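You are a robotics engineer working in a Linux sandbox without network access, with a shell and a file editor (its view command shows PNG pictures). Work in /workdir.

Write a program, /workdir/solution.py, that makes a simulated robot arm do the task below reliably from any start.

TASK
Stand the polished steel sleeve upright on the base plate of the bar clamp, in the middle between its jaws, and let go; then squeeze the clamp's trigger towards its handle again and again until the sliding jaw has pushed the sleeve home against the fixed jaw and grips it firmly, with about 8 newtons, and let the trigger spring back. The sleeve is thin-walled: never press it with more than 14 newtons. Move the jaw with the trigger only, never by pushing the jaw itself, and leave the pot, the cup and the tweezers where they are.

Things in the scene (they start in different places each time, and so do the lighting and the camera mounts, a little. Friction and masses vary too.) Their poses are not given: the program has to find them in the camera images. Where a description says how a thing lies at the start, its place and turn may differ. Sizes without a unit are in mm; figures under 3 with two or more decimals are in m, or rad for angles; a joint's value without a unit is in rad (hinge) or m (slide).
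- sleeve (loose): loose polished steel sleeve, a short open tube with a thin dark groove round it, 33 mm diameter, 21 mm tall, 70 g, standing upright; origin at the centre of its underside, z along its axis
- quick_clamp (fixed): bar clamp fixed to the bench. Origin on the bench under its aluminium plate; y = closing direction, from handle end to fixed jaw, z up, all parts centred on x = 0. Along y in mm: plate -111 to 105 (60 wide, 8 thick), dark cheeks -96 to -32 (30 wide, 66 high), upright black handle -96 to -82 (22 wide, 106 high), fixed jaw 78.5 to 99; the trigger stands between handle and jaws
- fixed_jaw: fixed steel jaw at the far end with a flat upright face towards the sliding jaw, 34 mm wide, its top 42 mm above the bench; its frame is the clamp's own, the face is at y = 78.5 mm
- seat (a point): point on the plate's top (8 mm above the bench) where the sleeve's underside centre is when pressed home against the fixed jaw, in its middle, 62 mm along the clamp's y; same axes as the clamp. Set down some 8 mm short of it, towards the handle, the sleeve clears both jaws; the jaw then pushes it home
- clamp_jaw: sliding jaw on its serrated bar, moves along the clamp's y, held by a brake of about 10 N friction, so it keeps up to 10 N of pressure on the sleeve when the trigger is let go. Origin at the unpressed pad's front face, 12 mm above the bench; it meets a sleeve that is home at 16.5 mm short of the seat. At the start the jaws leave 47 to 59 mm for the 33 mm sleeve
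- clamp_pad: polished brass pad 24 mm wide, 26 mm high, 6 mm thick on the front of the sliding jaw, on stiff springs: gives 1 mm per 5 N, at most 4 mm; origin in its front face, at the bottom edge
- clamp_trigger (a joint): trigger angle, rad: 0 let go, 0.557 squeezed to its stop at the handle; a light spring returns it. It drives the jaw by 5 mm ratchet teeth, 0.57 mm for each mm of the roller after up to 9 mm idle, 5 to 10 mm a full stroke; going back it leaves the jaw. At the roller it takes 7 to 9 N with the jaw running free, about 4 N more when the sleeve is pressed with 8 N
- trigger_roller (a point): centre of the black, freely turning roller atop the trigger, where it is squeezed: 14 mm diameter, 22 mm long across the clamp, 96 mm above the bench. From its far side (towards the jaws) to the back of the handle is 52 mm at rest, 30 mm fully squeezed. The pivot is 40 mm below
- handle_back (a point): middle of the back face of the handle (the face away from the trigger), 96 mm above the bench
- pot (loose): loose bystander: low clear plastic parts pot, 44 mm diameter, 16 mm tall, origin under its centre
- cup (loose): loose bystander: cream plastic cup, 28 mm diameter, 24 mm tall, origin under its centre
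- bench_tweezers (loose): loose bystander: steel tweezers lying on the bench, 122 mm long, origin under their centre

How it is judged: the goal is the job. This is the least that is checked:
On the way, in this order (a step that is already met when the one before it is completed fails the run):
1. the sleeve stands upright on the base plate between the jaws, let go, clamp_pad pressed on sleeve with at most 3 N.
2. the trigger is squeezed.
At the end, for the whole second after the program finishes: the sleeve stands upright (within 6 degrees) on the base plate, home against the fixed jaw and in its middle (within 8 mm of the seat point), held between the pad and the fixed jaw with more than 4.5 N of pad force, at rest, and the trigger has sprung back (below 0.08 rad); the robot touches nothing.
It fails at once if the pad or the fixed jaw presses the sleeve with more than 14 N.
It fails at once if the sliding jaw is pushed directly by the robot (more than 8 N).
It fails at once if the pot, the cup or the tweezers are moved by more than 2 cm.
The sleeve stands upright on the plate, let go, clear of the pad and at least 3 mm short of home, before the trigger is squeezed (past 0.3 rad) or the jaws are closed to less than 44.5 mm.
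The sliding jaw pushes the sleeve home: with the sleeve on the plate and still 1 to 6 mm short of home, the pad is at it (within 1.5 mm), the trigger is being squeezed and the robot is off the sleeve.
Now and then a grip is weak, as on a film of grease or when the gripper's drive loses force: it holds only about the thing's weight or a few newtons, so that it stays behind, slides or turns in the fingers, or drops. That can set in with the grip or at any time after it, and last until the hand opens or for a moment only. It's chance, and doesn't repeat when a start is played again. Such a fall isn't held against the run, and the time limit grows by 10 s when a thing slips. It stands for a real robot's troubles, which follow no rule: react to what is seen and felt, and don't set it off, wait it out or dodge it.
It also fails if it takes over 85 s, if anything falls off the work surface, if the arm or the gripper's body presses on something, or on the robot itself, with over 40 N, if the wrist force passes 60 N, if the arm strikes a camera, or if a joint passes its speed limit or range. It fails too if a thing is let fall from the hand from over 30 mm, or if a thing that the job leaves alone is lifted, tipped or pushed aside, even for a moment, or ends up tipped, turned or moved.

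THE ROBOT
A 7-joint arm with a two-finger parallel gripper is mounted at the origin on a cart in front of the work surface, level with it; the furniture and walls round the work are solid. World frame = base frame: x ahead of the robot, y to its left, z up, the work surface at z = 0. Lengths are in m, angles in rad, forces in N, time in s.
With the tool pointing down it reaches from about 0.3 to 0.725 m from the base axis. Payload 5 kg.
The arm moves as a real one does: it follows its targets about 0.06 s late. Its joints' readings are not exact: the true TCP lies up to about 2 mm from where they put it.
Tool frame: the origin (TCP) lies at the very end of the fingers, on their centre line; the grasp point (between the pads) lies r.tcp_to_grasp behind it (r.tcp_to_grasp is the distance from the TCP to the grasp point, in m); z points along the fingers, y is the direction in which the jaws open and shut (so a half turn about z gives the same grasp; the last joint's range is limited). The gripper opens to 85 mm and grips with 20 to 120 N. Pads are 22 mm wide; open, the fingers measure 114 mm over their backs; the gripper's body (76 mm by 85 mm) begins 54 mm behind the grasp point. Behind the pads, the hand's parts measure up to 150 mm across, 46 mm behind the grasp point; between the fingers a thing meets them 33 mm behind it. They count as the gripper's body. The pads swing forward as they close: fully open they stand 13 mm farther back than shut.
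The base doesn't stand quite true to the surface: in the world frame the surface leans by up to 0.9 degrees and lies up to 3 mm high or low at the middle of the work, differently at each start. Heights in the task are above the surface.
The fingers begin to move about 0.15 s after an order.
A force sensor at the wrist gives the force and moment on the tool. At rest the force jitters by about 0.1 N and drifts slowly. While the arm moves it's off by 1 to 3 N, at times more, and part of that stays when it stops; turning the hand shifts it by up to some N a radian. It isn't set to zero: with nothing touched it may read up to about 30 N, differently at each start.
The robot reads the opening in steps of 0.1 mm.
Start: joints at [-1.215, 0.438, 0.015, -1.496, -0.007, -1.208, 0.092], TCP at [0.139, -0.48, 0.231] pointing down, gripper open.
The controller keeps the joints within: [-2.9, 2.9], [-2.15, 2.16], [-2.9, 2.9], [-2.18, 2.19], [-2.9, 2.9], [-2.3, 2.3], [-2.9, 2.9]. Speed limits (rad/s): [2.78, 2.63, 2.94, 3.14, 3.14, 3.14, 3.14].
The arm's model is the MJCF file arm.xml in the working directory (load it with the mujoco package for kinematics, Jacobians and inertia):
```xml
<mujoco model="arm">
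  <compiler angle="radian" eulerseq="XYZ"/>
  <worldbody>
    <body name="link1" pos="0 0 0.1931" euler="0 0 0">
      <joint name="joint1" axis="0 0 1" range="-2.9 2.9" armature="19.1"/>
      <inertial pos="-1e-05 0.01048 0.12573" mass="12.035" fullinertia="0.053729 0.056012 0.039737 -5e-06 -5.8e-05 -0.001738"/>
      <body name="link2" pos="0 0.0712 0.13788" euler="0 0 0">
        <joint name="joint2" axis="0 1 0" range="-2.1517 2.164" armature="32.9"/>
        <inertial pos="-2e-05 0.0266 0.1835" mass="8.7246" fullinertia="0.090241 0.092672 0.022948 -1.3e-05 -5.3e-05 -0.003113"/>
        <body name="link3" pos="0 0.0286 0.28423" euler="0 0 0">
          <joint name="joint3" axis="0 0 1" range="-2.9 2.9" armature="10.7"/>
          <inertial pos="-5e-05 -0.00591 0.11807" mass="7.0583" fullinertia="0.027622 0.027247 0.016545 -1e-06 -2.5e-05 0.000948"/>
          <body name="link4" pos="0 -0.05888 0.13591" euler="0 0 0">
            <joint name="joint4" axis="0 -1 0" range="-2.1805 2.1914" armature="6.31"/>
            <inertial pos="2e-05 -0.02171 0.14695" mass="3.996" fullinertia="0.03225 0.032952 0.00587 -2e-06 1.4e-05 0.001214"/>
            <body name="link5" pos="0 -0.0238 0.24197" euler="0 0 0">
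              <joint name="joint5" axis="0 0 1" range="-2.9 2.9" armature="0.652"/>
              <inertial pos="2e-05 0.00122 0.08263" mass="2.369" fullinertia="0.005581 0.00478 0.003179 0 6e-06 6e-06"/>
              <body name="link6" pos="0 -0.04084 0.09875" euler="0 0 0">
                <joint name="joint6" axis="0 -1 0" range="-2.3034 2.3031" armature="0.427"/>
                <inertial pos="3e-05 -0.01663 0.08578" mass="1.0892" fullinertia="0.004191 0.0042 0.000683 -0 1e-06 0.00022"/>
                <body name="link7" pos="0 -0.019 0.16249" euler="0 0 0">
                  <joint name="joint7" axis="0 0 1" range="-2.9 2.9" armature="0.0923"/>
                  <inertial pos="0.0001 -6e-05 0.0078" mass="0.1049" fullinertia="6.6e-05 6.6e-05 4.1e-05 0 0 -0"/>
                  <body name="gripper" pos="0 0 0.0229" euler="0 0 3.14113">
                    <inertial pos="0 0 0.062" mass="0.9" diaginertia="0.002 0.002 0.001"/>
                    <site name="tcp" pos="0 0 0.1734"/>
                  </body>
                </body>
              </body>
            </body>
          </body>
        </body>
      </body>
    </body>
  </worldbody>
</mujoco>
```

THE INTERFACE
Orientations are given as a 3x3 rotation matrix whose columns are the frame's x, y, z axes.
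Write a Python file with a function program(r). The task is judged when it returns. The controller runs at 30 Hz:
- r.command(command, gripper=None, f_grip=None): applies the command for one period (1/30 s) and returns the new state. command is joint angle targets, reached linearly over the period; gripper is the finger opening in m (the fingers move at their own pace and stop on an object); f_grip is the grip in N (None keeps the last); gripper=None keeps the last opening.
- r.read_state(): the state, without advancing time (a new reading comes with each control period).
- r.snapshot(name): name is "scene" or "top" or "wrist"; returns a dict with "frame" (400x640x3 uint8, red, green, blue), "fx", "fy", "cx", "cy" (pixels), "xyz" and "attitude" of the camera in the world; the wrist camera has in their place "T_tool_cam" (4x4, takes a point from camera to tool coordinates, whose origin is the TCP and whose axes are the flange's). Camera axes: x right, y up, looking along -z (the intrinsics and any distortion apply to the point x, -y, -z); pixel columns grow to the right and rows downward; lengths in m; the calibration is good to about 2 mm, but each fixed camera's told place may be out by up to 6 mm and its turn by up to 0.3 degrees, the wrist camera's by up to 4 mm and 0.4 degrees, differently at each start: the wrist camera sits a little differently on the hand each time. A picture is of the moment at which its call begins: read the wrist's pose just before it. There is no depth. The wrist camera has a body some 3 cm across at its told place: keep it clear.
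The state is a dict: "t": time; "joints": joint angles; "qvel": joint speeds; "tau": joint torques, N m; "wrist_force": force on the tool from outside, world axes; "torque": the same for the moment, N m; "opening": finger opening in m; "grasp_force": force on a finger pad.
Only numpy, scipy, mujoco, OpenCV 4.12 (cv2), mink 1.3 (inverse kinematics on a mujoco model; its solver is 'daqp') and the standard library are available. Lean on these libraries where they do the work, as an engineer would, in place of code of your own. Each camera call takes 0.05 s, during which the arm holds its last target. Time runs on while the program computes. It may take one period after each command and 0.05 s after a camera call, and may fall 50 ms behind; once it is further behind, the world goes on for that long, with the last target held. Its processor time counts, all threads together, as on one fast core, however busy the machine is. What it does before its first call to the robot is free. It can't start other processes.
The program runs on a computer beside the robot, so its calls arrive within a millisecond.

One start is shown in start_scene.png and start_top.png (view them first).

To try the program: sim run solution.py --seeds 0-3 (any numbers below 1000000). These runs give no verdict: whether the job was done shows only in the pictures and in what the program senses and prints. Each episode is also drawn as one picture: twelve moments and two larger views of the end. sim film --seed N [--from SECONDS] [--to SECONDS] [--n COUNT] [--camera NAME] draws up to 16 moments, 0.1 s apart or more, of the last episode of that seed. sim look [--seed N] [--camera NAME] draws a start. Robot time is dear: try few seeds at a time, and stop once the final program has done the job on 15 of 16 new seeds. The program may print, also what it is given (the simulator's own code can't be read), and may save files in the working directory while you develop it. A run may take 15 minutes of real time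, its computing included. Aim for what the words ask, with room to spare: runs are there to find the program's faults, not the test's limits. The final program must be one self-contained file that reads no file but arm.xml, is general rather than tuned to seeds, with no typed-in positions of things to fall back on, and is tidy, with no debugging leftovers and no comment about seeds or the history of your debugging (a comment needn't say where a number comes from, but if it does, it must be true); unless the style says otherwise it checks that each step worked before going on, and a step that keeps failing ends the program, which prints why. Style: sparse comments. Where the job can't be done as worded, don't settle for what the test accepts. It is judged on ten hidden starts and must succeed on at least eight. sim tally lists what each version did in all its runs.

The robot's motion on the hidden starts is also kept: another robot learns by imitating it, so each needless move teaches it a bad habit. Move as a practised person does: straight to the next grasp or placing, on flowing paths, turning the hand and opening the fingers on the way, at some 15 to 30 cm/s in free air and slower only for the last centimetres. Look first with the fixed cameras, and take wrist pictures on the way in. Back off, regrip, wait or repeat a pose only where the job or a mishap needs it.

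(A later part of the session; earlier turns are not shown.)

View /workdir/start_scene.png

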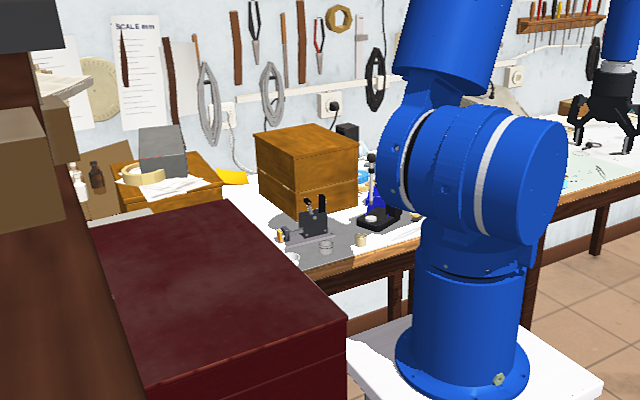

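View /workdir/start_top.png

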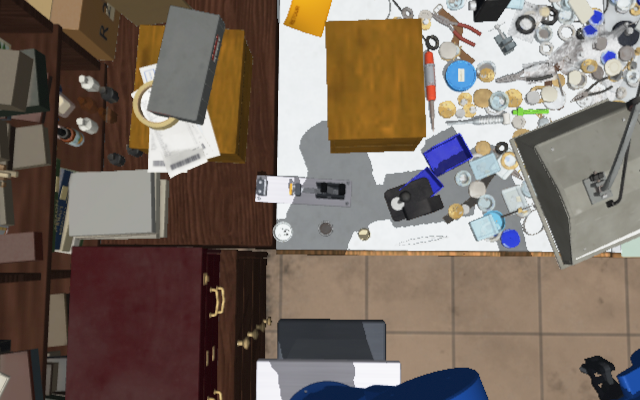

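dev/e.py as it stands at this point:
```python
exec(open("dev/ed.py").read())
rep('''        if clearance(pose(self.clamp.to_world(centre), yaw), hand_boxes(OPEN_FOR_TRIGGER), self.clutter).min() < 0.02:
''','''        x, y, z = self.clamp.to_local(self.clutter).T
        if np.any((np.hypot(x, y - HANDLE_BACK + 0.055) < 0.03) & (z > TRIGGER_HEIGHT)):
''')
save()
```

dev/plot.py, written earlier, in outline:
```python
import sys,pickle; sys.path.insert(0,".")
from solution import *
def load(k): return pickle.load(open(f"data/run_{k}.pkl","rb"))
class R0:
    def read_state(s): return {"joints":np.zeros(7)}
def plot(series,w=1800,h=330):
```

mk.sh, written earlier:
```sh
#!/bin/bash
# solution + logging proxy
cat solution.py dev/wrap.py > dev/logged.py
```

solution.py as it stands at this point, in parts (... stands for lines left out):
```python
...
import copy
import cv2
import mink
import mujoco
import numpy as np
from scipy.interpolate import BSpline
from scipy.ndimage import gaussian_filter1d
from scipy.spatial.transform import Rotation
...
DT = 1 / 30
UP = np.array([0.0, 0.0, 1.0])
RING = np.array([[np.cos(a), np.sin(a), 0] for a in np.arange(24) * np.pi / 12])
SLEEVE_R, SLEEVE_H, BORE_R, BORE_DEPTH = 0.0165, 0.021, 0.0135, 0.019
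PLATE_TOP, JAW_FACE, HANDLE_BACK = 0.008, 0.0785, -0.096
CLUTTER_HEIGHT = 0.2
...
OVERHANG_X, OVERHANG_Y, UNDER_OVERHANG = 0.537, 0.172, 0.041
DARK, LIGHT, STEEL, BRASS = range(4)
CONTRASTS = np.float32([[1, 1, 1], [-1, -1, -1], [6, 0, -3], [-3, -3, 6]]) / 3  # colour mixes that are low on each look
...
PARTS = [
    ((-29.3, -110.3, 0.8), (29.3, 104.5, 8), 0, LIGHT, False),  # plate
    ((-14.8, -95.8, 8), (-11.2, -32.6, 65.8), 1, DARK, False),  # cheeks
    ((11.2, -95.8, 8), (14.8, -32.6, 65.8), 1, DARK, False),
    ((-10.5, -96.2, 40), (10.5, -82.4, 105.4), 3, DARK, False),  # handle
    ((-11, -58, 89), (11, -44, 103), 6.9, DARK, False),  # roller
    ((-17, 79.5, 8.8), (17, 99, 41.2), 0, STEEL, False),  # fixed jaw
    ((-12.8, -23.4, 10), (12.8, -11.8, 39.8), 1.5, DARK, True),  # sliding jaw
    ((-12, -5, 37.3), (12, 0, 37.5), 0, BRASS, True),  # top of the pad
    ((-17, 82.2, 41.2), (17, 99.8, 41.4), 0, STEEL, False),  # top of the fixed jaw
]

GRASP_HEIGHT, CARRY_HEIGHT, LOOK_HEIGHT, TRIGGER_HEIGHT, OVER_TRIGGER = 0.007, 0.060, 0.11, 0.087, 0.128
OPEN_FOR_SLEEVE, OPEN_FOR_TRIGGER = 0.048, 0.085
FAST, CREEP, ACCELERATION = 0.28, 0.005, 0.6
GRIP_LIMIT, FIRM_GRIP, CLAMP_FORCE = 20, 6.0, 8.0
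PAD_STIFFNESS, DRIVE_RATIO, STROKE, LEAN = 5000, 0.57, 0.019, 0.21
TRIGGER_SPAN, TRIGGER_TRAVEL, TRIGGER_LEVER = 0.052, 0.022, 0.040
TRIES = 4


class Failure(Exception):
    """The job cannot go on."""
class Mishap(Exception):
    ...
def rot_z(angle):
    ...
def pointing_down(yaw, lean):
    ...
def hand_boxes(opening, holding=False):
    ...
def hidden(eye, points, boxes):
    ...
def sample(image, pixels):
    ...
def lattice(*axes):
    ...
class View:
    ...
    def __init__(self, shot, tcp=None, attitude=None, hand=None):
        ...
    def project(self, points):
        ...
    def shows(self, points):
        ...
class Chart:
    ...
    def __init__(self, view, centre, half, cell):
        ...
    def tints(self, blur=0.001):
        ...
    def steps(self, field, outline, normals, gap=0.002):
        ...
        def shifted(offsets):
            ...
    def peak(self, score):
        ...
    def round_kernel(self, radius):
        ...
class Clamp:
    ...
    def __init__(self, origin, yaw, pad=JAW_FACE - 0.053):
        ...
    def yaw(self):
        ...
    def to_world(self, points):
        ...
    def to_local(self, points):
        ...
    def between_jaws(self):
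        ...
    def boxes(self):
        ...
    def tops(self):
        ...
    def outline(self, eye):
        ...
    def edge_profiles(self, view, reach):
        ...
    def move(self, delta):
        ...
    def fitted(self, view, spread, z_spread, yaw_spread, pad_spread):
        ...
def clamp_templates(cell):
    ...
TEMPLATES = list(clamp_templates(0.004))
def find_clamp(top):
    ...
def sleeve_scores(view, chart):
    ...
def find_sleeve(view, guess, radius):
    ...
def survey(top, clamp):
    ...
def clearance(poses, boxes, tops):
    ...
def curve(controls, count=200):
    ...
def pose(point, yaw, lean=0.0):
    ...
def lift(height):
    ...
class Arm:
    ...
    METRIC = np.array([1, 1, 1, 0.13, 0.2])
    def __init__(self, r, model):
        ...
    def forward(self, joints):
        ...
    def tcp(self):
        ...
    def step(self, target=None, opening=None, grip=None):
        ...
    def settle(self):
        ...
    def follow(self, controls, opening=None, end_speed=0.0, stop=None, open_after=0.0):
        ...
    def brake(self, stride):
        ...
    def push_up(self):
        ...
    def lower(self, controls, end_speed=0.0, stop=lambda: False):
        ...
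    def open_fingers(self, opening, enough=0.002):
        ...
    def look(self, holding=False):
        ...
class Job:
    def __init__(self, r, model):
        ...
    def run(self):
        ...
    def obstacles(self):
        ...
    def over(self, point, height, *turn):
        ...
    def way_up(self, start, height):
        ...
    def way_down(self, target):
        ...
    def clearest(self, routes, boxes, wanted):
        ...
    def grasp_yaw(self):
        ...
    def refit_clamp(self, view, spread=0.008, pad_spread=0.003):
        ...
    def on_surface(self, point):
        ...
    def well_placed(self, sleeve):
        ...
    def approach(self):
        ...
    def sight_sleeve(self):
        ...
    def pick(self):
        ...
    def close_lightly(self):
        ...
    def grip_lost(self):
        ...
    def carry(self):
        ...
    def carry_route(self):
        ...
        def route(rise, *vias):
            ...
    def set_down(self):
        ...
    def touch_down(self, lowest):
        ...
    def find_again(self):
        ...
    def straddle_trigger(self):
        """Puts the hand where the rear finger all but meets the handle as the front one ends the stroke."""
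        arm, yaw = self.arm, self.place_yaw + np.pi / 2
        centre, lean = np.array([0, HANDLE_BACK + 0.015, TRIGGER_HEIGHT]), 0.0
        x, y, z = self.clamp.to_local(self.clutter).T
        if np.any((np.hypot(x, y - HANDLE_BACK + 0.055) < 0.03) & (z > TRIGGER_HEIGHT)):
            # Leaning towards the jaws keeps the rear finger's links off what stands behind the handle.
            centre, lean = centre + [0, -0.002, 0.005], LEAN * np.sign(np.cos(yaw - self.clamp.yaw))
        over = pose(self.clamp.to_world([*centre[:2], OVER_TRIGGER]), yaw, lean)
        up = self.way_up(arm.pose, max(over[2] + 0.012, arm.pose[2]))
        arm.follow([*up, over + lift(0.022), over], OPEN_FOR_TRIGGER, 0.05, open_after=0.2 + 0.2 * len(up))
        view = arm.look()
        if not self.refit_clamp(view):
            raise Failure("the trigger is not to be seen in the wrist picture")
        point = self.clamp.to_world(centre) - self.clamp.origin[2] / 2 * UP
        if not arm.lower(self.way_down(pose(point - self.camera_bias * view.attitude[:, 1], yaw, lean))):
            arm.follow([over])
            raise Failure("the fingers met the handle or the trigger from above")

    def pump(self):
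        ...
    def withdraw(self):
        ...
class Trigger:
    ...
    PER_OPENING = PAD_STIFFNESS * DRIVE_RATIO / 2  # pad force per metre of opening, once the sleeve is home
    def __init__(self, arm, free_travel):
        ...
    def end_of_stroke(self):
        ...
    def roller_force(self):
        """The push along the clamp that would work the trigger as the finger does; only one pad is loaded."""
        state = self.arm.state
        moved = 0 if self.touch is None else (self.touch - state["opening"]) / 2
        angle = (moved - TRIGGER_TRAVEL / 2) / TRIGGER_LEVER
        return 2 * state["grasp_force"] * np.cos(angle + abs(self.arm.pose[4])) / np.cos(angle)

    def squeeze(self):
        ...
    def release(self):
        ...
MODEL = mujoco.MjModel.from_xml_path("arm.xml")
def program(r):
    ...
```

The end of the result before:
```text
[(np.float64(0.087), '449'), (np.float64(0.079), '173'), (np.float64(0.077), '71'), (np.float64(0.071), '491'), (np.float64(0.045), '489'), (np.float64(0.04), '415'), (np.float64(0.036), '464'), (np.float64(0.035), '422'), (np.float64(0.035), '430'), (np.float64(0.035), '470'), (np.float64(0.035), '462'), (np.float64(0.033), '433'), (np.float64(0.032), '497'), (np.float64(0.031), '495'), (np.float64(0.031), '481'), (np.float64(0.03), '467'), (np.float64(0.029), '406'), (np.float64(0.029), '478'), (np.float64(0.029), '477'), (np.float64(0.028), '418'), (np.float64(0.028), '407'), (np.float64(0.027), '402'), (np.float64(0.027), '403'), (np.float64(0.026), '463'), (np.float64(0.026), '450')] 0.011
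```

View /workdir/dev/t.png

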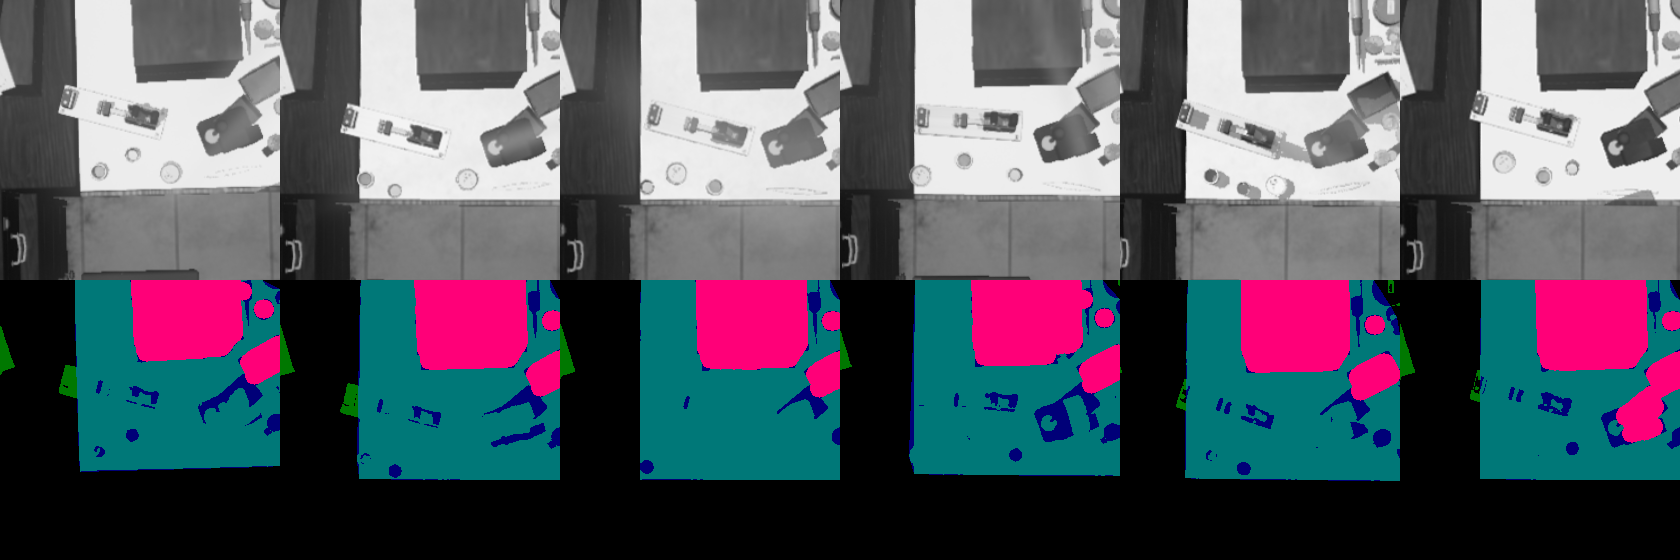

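```bash
cd /workdir && cat > dev/e.py <<'E'
exec(open("dev/ed.py").read())
between("        centre, lean = np.array([0, HANDLE_BACK + 0.015","        over = pose(self.clamp.to_world([*centre",
'''        # Leaning towards the jaws keeps the rear finger's links off what stands behind the handle.
        lean = LEAN * np.sign(np.cos(yaw - self.clamp.yaw))
        centre = np.array([0, HANDLE_BACK + 0.013, TRIGGER_HEIGHT])
''')
rep("0.11, 0.087, 0.128","0.11, 0.092, 0.128")
rep("abs(self.arm.pose[4])","LEAN")
save()
E
python dev/e.py && sh dev/mk.sh && sim run dev/logged.py --seeds 196,189,606,145
```

```text
seed 196: ran (19.23 s, 0.18 s of it while the program computed)
  peaks (forces smoothed over 0.04 s; joint_speed as a share of its limit): {'wrist_N': 14.74, 'joint_speed': 0.56}
  printed:
       refit_clamp (True, array([539.7,   0.7,  -1.8]), 20.0)
       refit_clamp (True, array([539. ,   0.4,  -0.2]), 19.9)
       well_placed (np.True_, array([-0.2, -0.4,  0. ]))
       refit_clamp (True, array([538.5,  -2.3,  -1.5]), 19.7)
       squeeze [75.2  7.  25.8  0. ]
       squeeze [75.2 17.  25.8  3.9]
       squeeze [75.2 26.8 25.8  8.6]
       refit_clamp (True, array([538.4,  -2.3,  -1.4]), 45.1)
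       end [-0.2 62.6  8. ]
    Done: the clamp grips the sleeve with about 8.6 N.
    log 88434261 max grip 9.9
seed 189: ran (19.3 s, 0.12 s of it while the program computed)
  peaks (forces smoothed over 0.04 s; joint_speed as a share of its limit): {'wrist_N': 12.79, 'joint_speed': 0.56}
  printed:
       refit_clamp (True, array([539. ,   0.1,  -0.3]), 21.0)
       refit_clamp (True, array([539.5,  -1.8,   2.8]), 22.0)
       well_placed (np.True_, array([ 0.1,  1.2, -0. ]))
       refit_clamp (True, array([542.9,  -1.6,   1.7]), 21.4)
       squeeze [76.3 10.  24.1  0. ]
       squeeze [76.3 19.6 24.1  0. ]
       squeeze [76.3 24.7 24.1  3.5]
       squeeze [76.3 26.3 24.1  7.7]
       refit_clamp (True, array([543. ,  -1.4,   2. ]), 45.0)
       end None
    Done: the clamp grips the sleeve with about 7.7 N.
    log 79476925 max grip 10.3
seed 606: ran (17.77 s, 0.15 s of it while the program computed)
  peaks (forces smoothed over 0.04 s; joint_speed as a share of its limit): {'wrist_N': 12.84, 'joint_speed': 0.56}
  printed:
       refit_clamp (True, array([542.6,   3.6,   1. ]), 21.0)
       refit_clamp (True, array([541.4,   3.5,   1.8]), 21.1)
       well_placed (np.True_, array([-0.3,  0.4,  0. ]))
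       refit_clamp (True, array([537.6,   3.2,   0.9]), 20.6)
       squeeze [74.2  6.1 24.9  0. ]
       squeeze [74.2 16.1 24.9  0. ]
       squeeze [74.2 26.  24.9  7.2]
       refit_clamp (True, array([537.5,   3.2,   0.8]), 45.2)
       end [-0.2 62.6  8. ]
    Done: the clamp grips the sleeve with about 7.2 N.
    log 86725795 max grip 8.2
seed 145: ran (19.01 s, 0.26 s of it while the program computed)
  peaks (forces smoothed over 0.04 s; joint_speed as a share of its limit): {'wrist_N': 12.66, 'joint_speed': 0.61}
  printed:
       refit_clamp (True, array([479.9, 135.7,   0.9]), 21.4)
       refit_clamp (True, array([480.7, 133.9,  -0.3]), 22.2)
       well_placed (np.True_, array([-0.2, -1. ,  0. ]))
       refit_clamp (True, array([477.3, 133.8,  -0.1]), 21.7)
       squeeze [74.2 10.  23.8  0. ]
       squeeze [74.2 20.  23.8  0. ]
       squeeze [74.2 25.7 23.8  7.8]
       refit_clamp (True, array([477.2, 133.8,  -0. ]), 45.2)
       end [ 1.3 62.7  8. ]
    Done: the clamp grips the sleeve with about 7.8 N.
    log 85221533 max grip 9.8
seed 145 drawn, picture: /workdir/pics/film_47_145.png
seed 189 drawn, picture: /workdir/pics/film_47_189.png
seed 196 drawn, picture: /workdir/pics/film_47_196.png
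seed 606 drawn, picture: /workdir/pics/film_47_606.png
4 run
```

```bash
cd /workdir && cat > dev/strokes.py <<'E'
import sys; sys.path.insert(0,"dev"); sys.path.insert(0,".")
from plot import *
S=[]
for k in sys.argv[1:]:
    log,shots=load(k); t,p,pc,F,o,oc,gf=arrays(log)
    i0=np.flatnonzero((t>8)&(oc<.085)&(oc>.08))[0]; m=np.arange(len(t))>i0-25; F=F-F[i0]
    S.append((k+" 2*grasp, Fy, Fz, opening/10, Fx",t[m],[2*gf[m],F[m,1],F[m,2],o[m]*100,F[m,0]]))
cv2.imwrite("dev/a.png",plot(S))
E
python dev/strokes.py 88434261 79476925 86725795 85221533
```

View /workdir/dev/a.png

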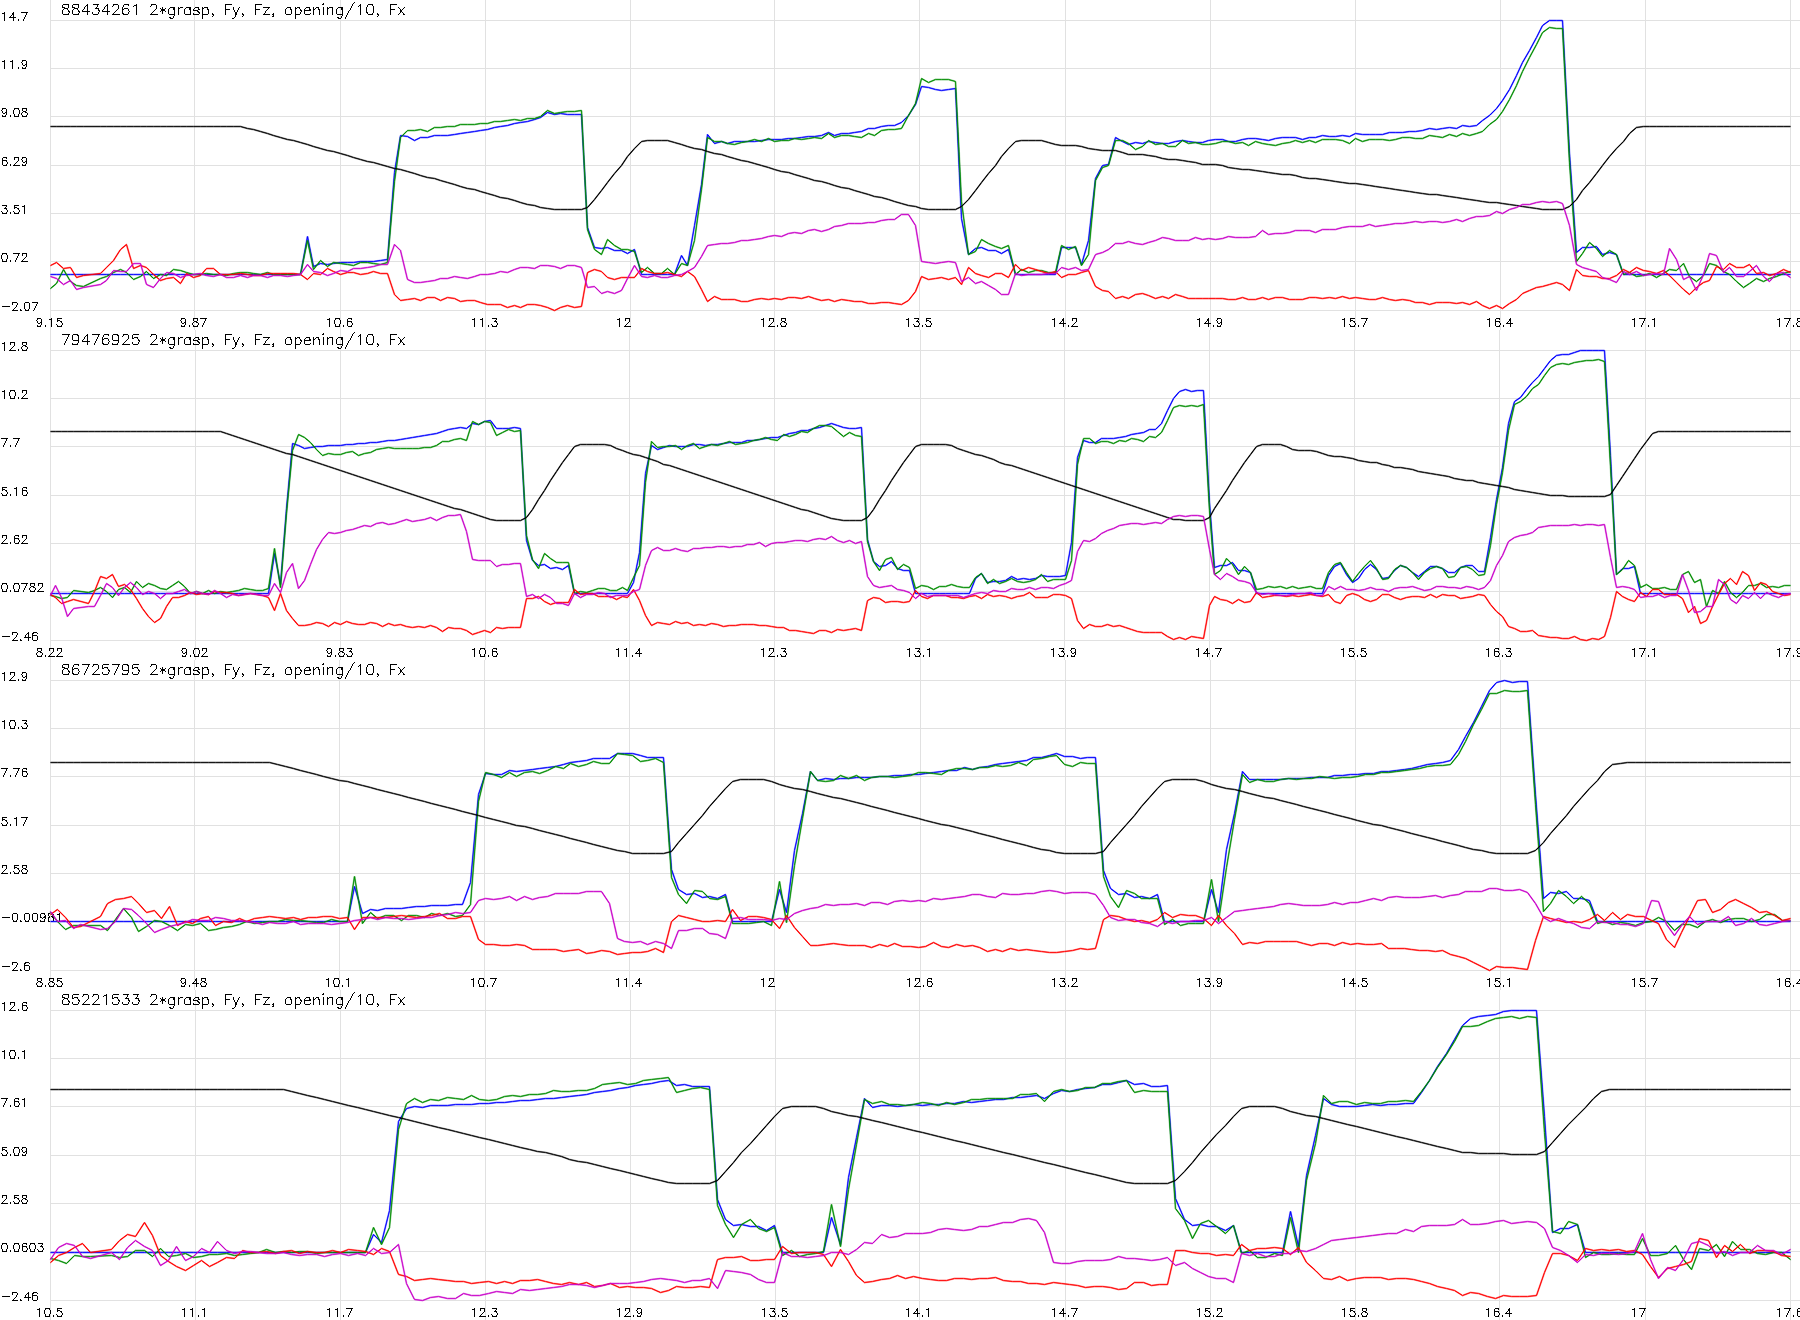

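```bash
cd /workdir && cat > dev/ratio.py <<'E'
import sys,glob,os; sys.path.insert(0,"dev"); sys.path.insert(0,".")
from plot import *
np.set_printoptions(precision=2,suppress=True,linewidth=200)
for f in sorted(glob.glob("data/run_*.pkl"),key=os.path.getmtime):
    k=f[9:-4]; log,shots=load(k); t,p,pc,F,o,oc,gf=arrays(log)
    i=np.flatnonzero((t>8)&(oc<.085)&(oc>.08))
    if not len(i): continue
    i0=i[0]; F=F-F[i0+3:i0+8].mean(0); m=(np.arange(len(t))>i0)&(gf>3)&(np.r_[0,np.diff(o)]<0)
    h=np.linalg.norm(F[:,:2],axis=1)
    bins=[m&(o<=a)&(o>a-.004) for a in np.arange(.072,.036,-.004)]
    print(k,round(p[i0+10,2]*1000,1),np.array([np.median(F[b,2]/h[b]) if b.any() else np.nan for b in bins]),np.array([np.median(2*gf[b]) if b.any() else np.nan for b in bins]).round(1))
E
python dev/ratio.py
```

```text
85673890 87.4 [0.04 0.03 0.04 0.03 0.03 0.03 0.03 0.04 0.02] [8.  7.8 7.8 7.8 7.8 7.9 8.  8.  8.2]
84269833 86.1 [0.01 0.01 0.01 0.01 0.01 0.   0.01 0.01 0.  ] [ 9.7 11.8  7.7  7.7  7.7  7.8  7.9  8.   8.4]
89682131 88.9 [0.03 0.03 0.02 0.02 0.02 0.02 0.03 0.01 0.01] [7.6 7.9 7.9 7.8 7.8 7.9 8.  8.  8.3]
86722175 84.8 [0.04 0.03 0.02 0.02 0.03 0.02 0.02 0.02 0.03] [9.8 7.9 7.8 7.8 7.9 7.9 8.  8.1 8.2]
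85964078 86.9 [0.02 0.02 0.02 0.01 0.02 0.02 0.   0.01 0.  ] [7.8 7.8 7.7 7.7 7.7 7.7 7.8 7.8 8. ]
85053388 88.0 [0.04 0.02 0.02 0.03 0.03 0.02 0.02 0.03 0.03] [7.8 7.8 7.7 7.7 7.7 7.8 7.8 7.9 8.4]
86970515 88.2 [0.01 0.02 0.03 0.02 0.02 0.01 0.02 0.02 0.02] [8.1 7.8 7.8 7.7 7.8 7.8 7.9 7.9 8.4]
85175062 85.6 [0.03 0.04 0.04 0.04 0.03 0.03 0.03 0.03 0.02] [7.9 7.8 7.8 7.8 8.  7.9 8.  8.  8.2]
87839126 86.8 [ 0.02  0.    0.02  0.01  0.01  0.   -0.    0.01  0.01] [7.9 7.6 7.7 7.7 9.2 7.7 7.8 7.9 8.1]
84921868 86.2 [0.04 0.01 0.01 0.01 0.02 0.02 0.02 0.02 0.02] [ 7.6  7.9  7.8  7.8  7.9  7.9  8.   8.1 10.1]
84765181 86.4 [0.03 0.02 0.02 0.03 0.03 0.02 0.02 0.03 0.02] [9.9 7.9 7.9 7.9 7.9 7.9 8.  8.1 8.3]
83741448 85.0 [0.08 0.05 0.04 0.05 0.05 0.05 0.05 0.06 0.05] [7.9 7.9 7.9 7.9 7.9 8.  8.  8.1 8.3]
90823963 86.3 [0.01 0.02 0.01 0.01 0.02 0.02 0.02 0.02 0.02] [7.9 7.9 7.9 7.9 7.9 8.  8.  8.2 8.3]
86861614 85.3 [-0.    0.02  0.03  0.02  0.02  0.01  0.02  0.02  0.02] [7.9 7.7 7.7 7.7 7.7 7.8 7.9 8.  8.2]
87257380 85.4 [0.   0.01 0.01 0.01 0.01 0.01 0.01 0.01 0.  ] [ 7.9  7.9  7.8  7.9 10.2  7.9  8.   8.1  8.2]
86830443 87.1 [0.01 0.02 0.02 0.02 0.02 0.02 0.03 0.02 0.01] [7.9 7.8 7.8 7.8 7.8 7.9 8.  8.1 8.3]
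85629556 86.7 [ 0.   -0.   -0.    0.    0.01  0.    0.    0.   -0.  ] [7.9 7.9 7.8 7.8 7.9 7.9 8.  8.  8.2]
84964679 85.7 [0.04 0.04 0.04 0.04 0.03 0.03 0.04 0.04 0.03] [7.8 7.8 7.8 7.9 7.9 7.9 8.  8.1 8.2]
81013721 86.8 [0.02 0.02 0.03 0.03 0.02 0.04 0.02 0.03 0.03] [7.8 7.9 7.9 7.9 7.9 7.9 8.  8.1 8.4]
87653610 86.8 [0.02 0.02 0.03 0.01 0.02 0.02 0.01 0.02 0.02] [11.3  7.9  7.8  7.8  7.8  7.9  7.9  8.   8.3]
87374813 87.9 [ nan  nan 0.01 0.02 0.02 0.02 0.02 0.03 0.03] [nan nan 7.9 7.8 7.9 7.9 7.9 8.  8.1]
86725795 92.4 [-0.18 -0.18 -0.19 -0.18 -0.18 -0.19 -0.21 -0.21 -0.21] [7.8 7.6 7.7 7.8 7.9 8.1 8.3 8.6 9. ]
85221533 92.6 [-0.18 -0.18 -0.18 -0.18 -0.18 -0.19 -0.2  -0.21 -0.21] [7.6 7.6 7.7 7.8 8.  8.2 8.3 8.6 8.8]
88434261 90.9 [-0.17 -0.18 -0.18 -0.17 -0.17 -0.18 -0.19 -0.2  -0.1 ] [ 7.6  7.6  7.7  7.8  8.   8.1  8.4  8.7 10.7]
79476925 92.9 [-0.2  -0.2  -0.2  -0.19 -0.2  -0.2  -0.22 -0.23 -0.23] [7.7 7.7 7.8 7.9 8.1 8.2 8.4 8.7 9. ]
```

```bash
cd /workdir && cat > dev/e.py <<'E'
exec(open("dev/ed.py").read())
rep("0.11, 0.092, 0.128","0.11, 0.0935, 0.128")
rep("0.019, 0.21","0.019, 0.18")
rep("HANDLE_BACK + 0.013","HANDLE_BACK + 0.014")
save()
E
python dev/e.py && sh dev/mk.sh && sim run dev/logged.py --seeds 196,29,71 && python dev/ratio.py | tail -3 && python dev/strokes.py $(ls -t data | head -3 | sed 's/run_//;s/.pkl//')
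```

View /workdir/dev/a.png

```text
seed 196: ran (19.67 s, 0.09 s of it while the program computed)
  peaks (forces smoothed over 0.04 s; joint_speed as a share of its limit): {'wrist_N': 12.49, 'joint_speed': 0.57}
  printed:
       refit_clamp (True, array([539.7,   0.7,  -1.8]), 20.0)
       refit_clamp (True, array([538.9,   0.4,  -0.2]), 19.9)
       well_placed (np.True_, array([-0.2, -0.4,  0. ]))
       refit_clamp (True, array([538.5,  -2.2,  -1.7]), 19.7)
       squeeze [74.2  7.  25.8  0. ]
       squeeze [74.2 17.  25.8  0. ]
       squeeze [74.2 27.  25.8  6.7]
       squeeze [74.2 28.  25.8  7.7]
       refit_clamp (True, array([538.4,  -2.3,  -1.7]), 45.2)
       end [-0.2 62.6  8. ]
    Done: the clamp grips the sleeve with about 7.7 N.
    log 88434261 max grip 9.9
seed 29: ran (17.67 s, 0.16 s of it while the program computed)
  peaks (forces smoothed over 0.04 s; joint_speed as a share of its limit): {'wrist_N': 16.98, 'joint_speed': 0.57}
  printed:
       refit_clamp (True, array([544.6,   2. ,  -0.3]), 19.4)
       refit_clamp (True, array([542.6,   1.8,   0.8]), 19.4)
       well_placed (np.True_, array([0.2, 1.2, 0. ]))
       refit_clamp (True, array([538.6,   1.8,   1. ]), 18.9)
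       squeeze [73.1  7.9 26.6  0. ]
       squeeze [73.1 17.9 26.6  0. ]
       squeeze [73.1 27.9 26.6  7.4]
       refit_clamp (True, array([538.4,   2.1,   1.2]), 45.3)
       end [ 0.3 63.4  8. ]
    Done: the clamp grips the sleeve with about 7.4 N.
    log 85680643 max grip 8.2
seed 71: ran (16.74 s, 0.26 s of it while the program computed)
  peaks (forces smoothed over 0.04 s; joint_speed as a share of its limit): {'wrist_N': 12.85, 'joint_speed': 0.58}
  printed:
       refit_clamp (True, array([544.4,   2.8,  -3.2]), 25.4)
       refit_clamp (True, array([544.3,   2.4,  -3.3]), 26.0)
       well_placed (np.True_, array([-0.6,  1. ,  0. ]))
       refit_clamp (True, array([541.7,   2.7,  -4.4]), 25.7)
       squeeze [75.2  6.1 19.8  0. ]
       squeeze [75.2 16.1 19.8  0. ]
       squeeze [75.2 21.9 19.8  7.9]
       refit_clamp (True, array([541.6,   2.5,  -4.2]), 45.2)
       end [-0.4 63.2  8. ]
    Done: the clamp grips the sleeve with about 7.9 N.
    log 86230746 max grip 9.9
seed 29 drawn, picture: /workdir/pics/film_50_29.png
seed 71 drawn, picture: /workdir/pics/film_50_71.png
seed 196 drawn, picture: /workdir/pics/film_50_196.png
3 run
86230746 92.7 [-0.11 -0.15 -0.15 -0.15 -0.16 -0.16 -0.18 -0.19 -0.19] [7.8 7.8 7.8 8.  8.  8.1 8.3 8.5 8.8]
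88434261 92.4 [-0.15 -0.15 -0.15 -0.16 -0.15 -0.15 -0.17 -0.18 -0.18] [10.6  7.6  7.7  7.8  7.9  8.1  8.2  8.5  8.8]
85680643 95.0 [-0.14 -0.15 -0.15 -0.16 -0.15 -0.16 -0.16 -0.17 -0.17] [7.3 7.7 7.8 7.8 7.9 8.  8.2 8.4 8.8]
```

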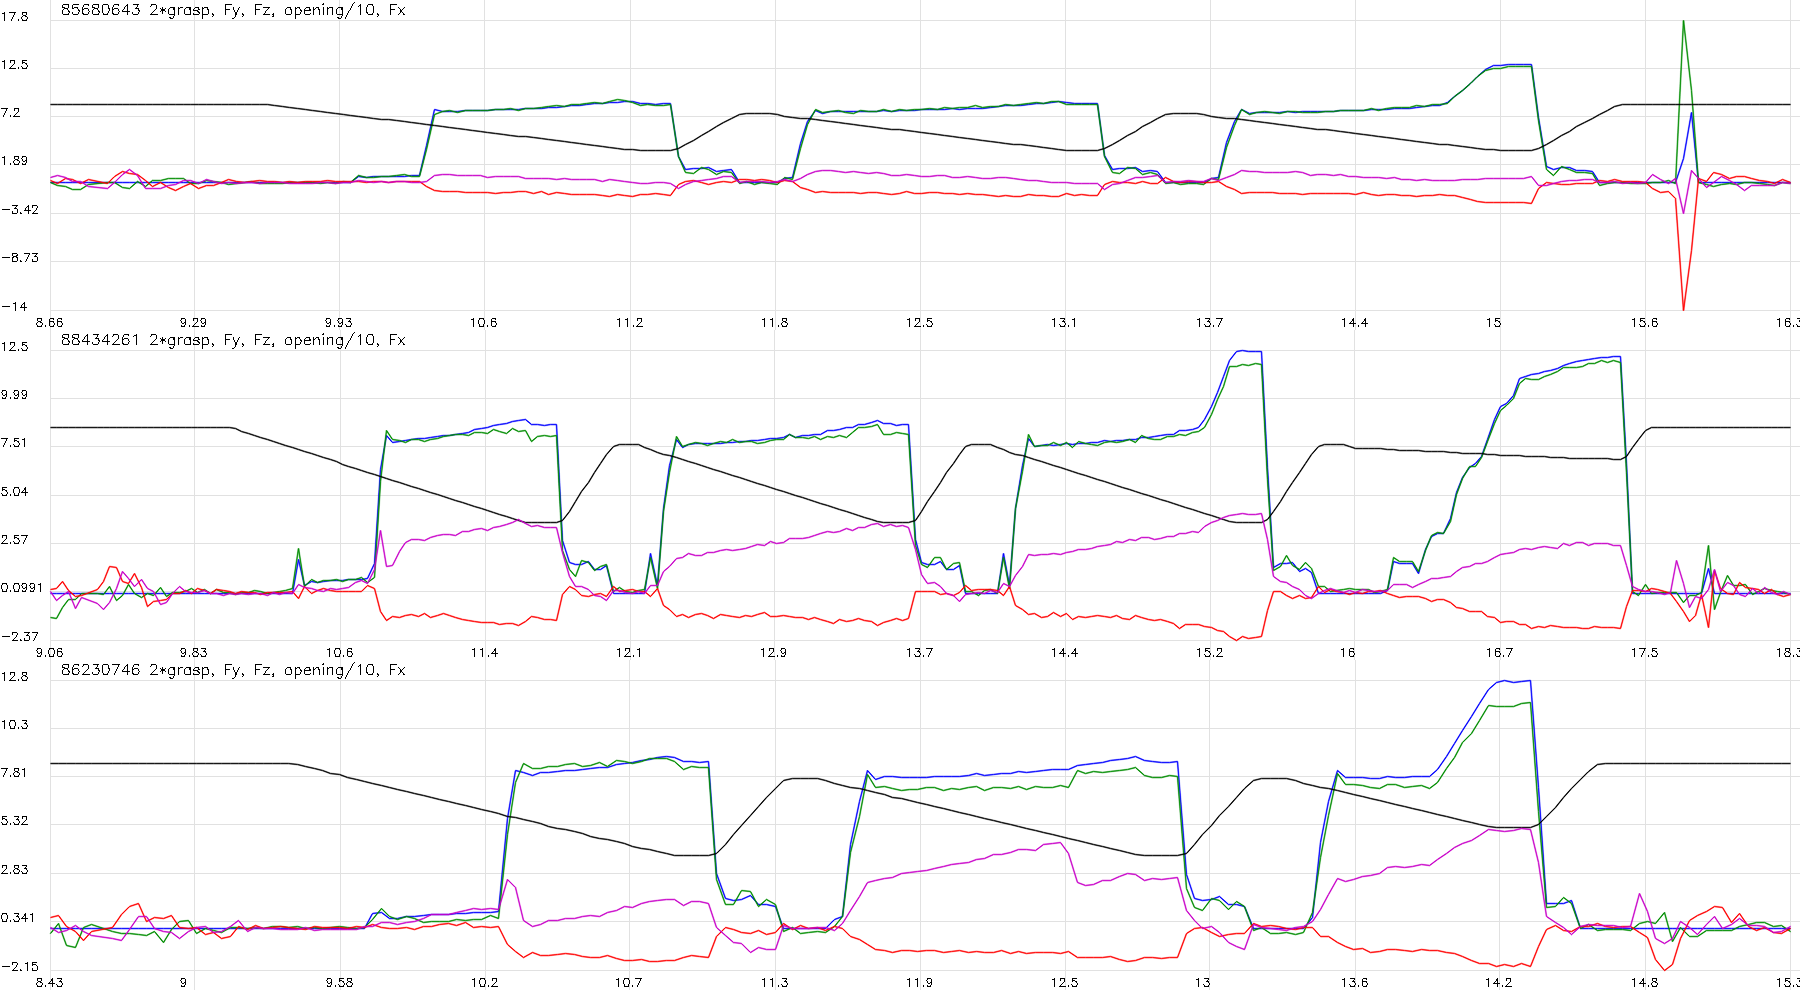

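```bash
cd /workdir && cat > dev/c29.py <<'E'
import sys; sys.path.insert(0,"dev"); sys.path.insert(0,".")
from plot import *
np.set_printoptions(precision=3,suppress=True,linewidth=200)
for k,t0 in (("85680643",15.5),("88434261",17.6)):
  log,shots=load(k); t,p,pc,F,o,oc,gf=arrays(log); M=np.array([l[0]["torque"] for l in log])
  i0=np.argmin(abs(t-t0))
  for i in range(i0,i0+16):
        f=F[i]-F[i0]; m=M[i]-M[i0]
        print(round(t[i],2),p[i]*1000,round(o[i]*1000,1),round(gf[i],1),f,m,np.cross(f,m)/(f@f+1e-9))
  print(ARM.forward(log[i0][0]["joints"])[1])
E
python dev/c29.py; python dev/plot.py 85680643
```

View /workdir/dev/b.png

```text
15.51 [522.9   -78.334  94.983] 83.4 0.0 [0. 0. 0.] [0. 0. 0.] [0. 0. 0.]
15.54 [522.901 -78.348  94.985] 84.9 0.0 [-0.189  0.046 -0.21 ] [ 0.004 -0.005 -0.018] [-0.022 -0.053  0.009]
15.58 [522.901 -78.351  94.983] 85.0 0.0 [-0.14  -0.067 -0.166] [ 0.009 -0.002 -0.017] [ 0.014 -0.074  0.018]
15.61 [522.899 -78.362  94.983] 85.0 0.0 [-0.219 -0.066 -0.234] [-0.005 -0.003 -0.02 ] [ 0.006 -0.03   0.003]
15.64 [522.895 -78.36   94.98 ] 85.0 0.0 [-0.165 -0.089 -0.263] [ 0.007 -0.005 -0.011] [-0.004 -0.033  0.014]
15.68 [522.858 -78.37   95.109] 85.0 0.0 [ 0.742  0.063 -0.932] [ 0.025 -0.081  0.001] [-0.053 -0.017 -0.043]
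15.71 [521.594 -78.651  95.891] 85.0 0.0 [ 0.245  0.084 -1.393] [ 0.029 -0.061 -0.015] [-0.043 -0.019 -0.009]
15.74 [519.514 -79.206  97.745] 85.0 0.0 [-0.225  0.303 -1.28 ] [ 0.022  0.026 -0.025] [ 0.014 -0.019 -0.007]
15.78 [518.18  -79.803 100.957] 85.0 0.0 [ 0.313 -0.094 -2.053] [ 0.044  0.036 -0.029] [ 0.018 -0.019  0.004]
15.81 [517.752 -79.267 105.114] 85.0 1.3 [ -3.574  17.895 -14.31 ] [ 3.286  0.107 -0.888] [-0.027 -0.093 -0.11 ]
15.84 [518.2   -78.588 110.123] 85.0 3.8 [ 1.151 10.113 -7.821] [ 1.677 -0.288 -0.096] [-0.02  -0.079 -0.105]
15.88 [519.528 -78.919 115.924] 85.0 0.0 [0.3   0.054 0.151] [-0.031 -0.032 -0.001] [ 0.041 -0.038 -0.069]
15.91 [520.832 -79.374 121.679] 85.0 0.0 [-0.642 -0.221 -0.187] [ 0.021 -0.017 -0.01 ] [-0.002 -0.021  0.031]
15.94 [522.072 -79.768 126.92 ] 85.0 0.0 [-0.063 -0.419  0.821] [-0.041 -0.023 -0.011] [ 0.028 -0.041 -0.019]
15.98 [523.022 -79.824 131.307] 85.0 0.0 [ 0.588 -0.214  0.558] [-0.003 -0.026 -0.004] [ 0.022  0.001 -0.023]
16.01 [523.517 -79.613 134.721] 85.0 0.0 [ 0.096 -0.103  0.101] [ 0.006 -0.018 -0.015] [ 0.11   0.068 -0.035]
[[ 0.982 -0.186 -0.034]
 [-0.189 -0.966 -0.176]
 [-0.     0.179 -0.984]]
17.61 [523.032 -81.857  91.489] 85.0 0.0 [0. 0. 0.] [0. 0. 0.] [0. 0. 0.]
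17.64 [523.033 -81.863  91.491] 85.0 0.0 [ 0.057  0.007 -0.084] [-0.003 -0.004  0.005] [-0.027  0.002 -0.018]
17.68 [522.772 -81.904  91.522] 85.0 0.0 [ 1.723  0.013 -0.481] [ 0.02  -0.107  0.018] [-0.016 -0.012 -0.058]
17.71 [520.968 -82.254  92.006] 85.0 0.0 [ 0.521 -0.492 -1.018] [ 0.013 -0.048  0.005] [-0.033 -0.01  -0.012]
17.74 [518.612 -82.807  93.492] 85.0 0.0 [-0.702 -0.167 -1.498] [ 0.02   0.017 -0.02 ] [ 0.011 -0.016 -0.003]
17.77 [517.165 -83.387  96.398] 85.0 0.0 [-0.12  -0.158 -1.194] [ 0.028  0.04  -0.026] [ 0.035 -0.025 -0.   ]
17.81 [516.905 -83.658 100.729] 85.0 0.0 [-0.233 -0.026 -0.163] [-0.007  0.025 -0.008] [ 0.053 -0.01  -0.074]
17.84 [517.627 -83.458 106.071] 85.0 0.6 [ 0.243  2.419 -1.825] [ 0.349 -0.041 -0.034] [-0.017 -0.068 -0.092]
17.88 [518.992 -83.415 111.943] 85.0 0.0 [ 1.237 -0.875  1.088] [-0.021 -0.011 -0.012] [ 0.006 -0.002 -0.009]
17.91 [520.421 -83.4   117.711] 85.0 0.0 [0.124 0.012 0.148] [-0.006 -0.014  0.001] [ 0.054 -0.027 -0.043]
17.94 [521.632 -83.291 122.96 ] 85.0 0.0 [ 0.598  0.888 -0.079] [ 0.002 -0.019  0.002] [ 0.    -0.001 -0.011]
17.98 [522.559 -83.117 127.453] 85.0 0.0 [ 0.421  0.343 -0.157] [-0.008 -0.006  0.008] [ 0.006 -0.007  0.001]
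18.01 [523.147 -82.962 131.088] 85.0 0.0 [-0.045  0.344  0.492] [-0.004 -0.012  0.01 ] [ 0.026 -0.005  0.006]
18.04 [523.397 -82.847 133.868] 85.0 0.0 [-0.144  0.415  0.234] [-0.003 -0.009 -0.005] [-0.    -0.006  0.01 ]
18.08 [523.373 -82.76  135.891] 85.0 0.0 [ 0.297 -0.129  0.179] [-0.007 -0.007 -0.005] [ 0.014  0.002 -0.022]
18.11 [523.181 -82.686 137.31 ] 85.0 0.0 [0.014 0.045 0.13 ] [ 0.002  0.009 -0.005] [-0.07   0.016  0.002]
[[ 0.978 -0.203 -0.037]
 [-0.207 -0.963 -0.175]
 [ 0.     0.179 -0.984]]
```

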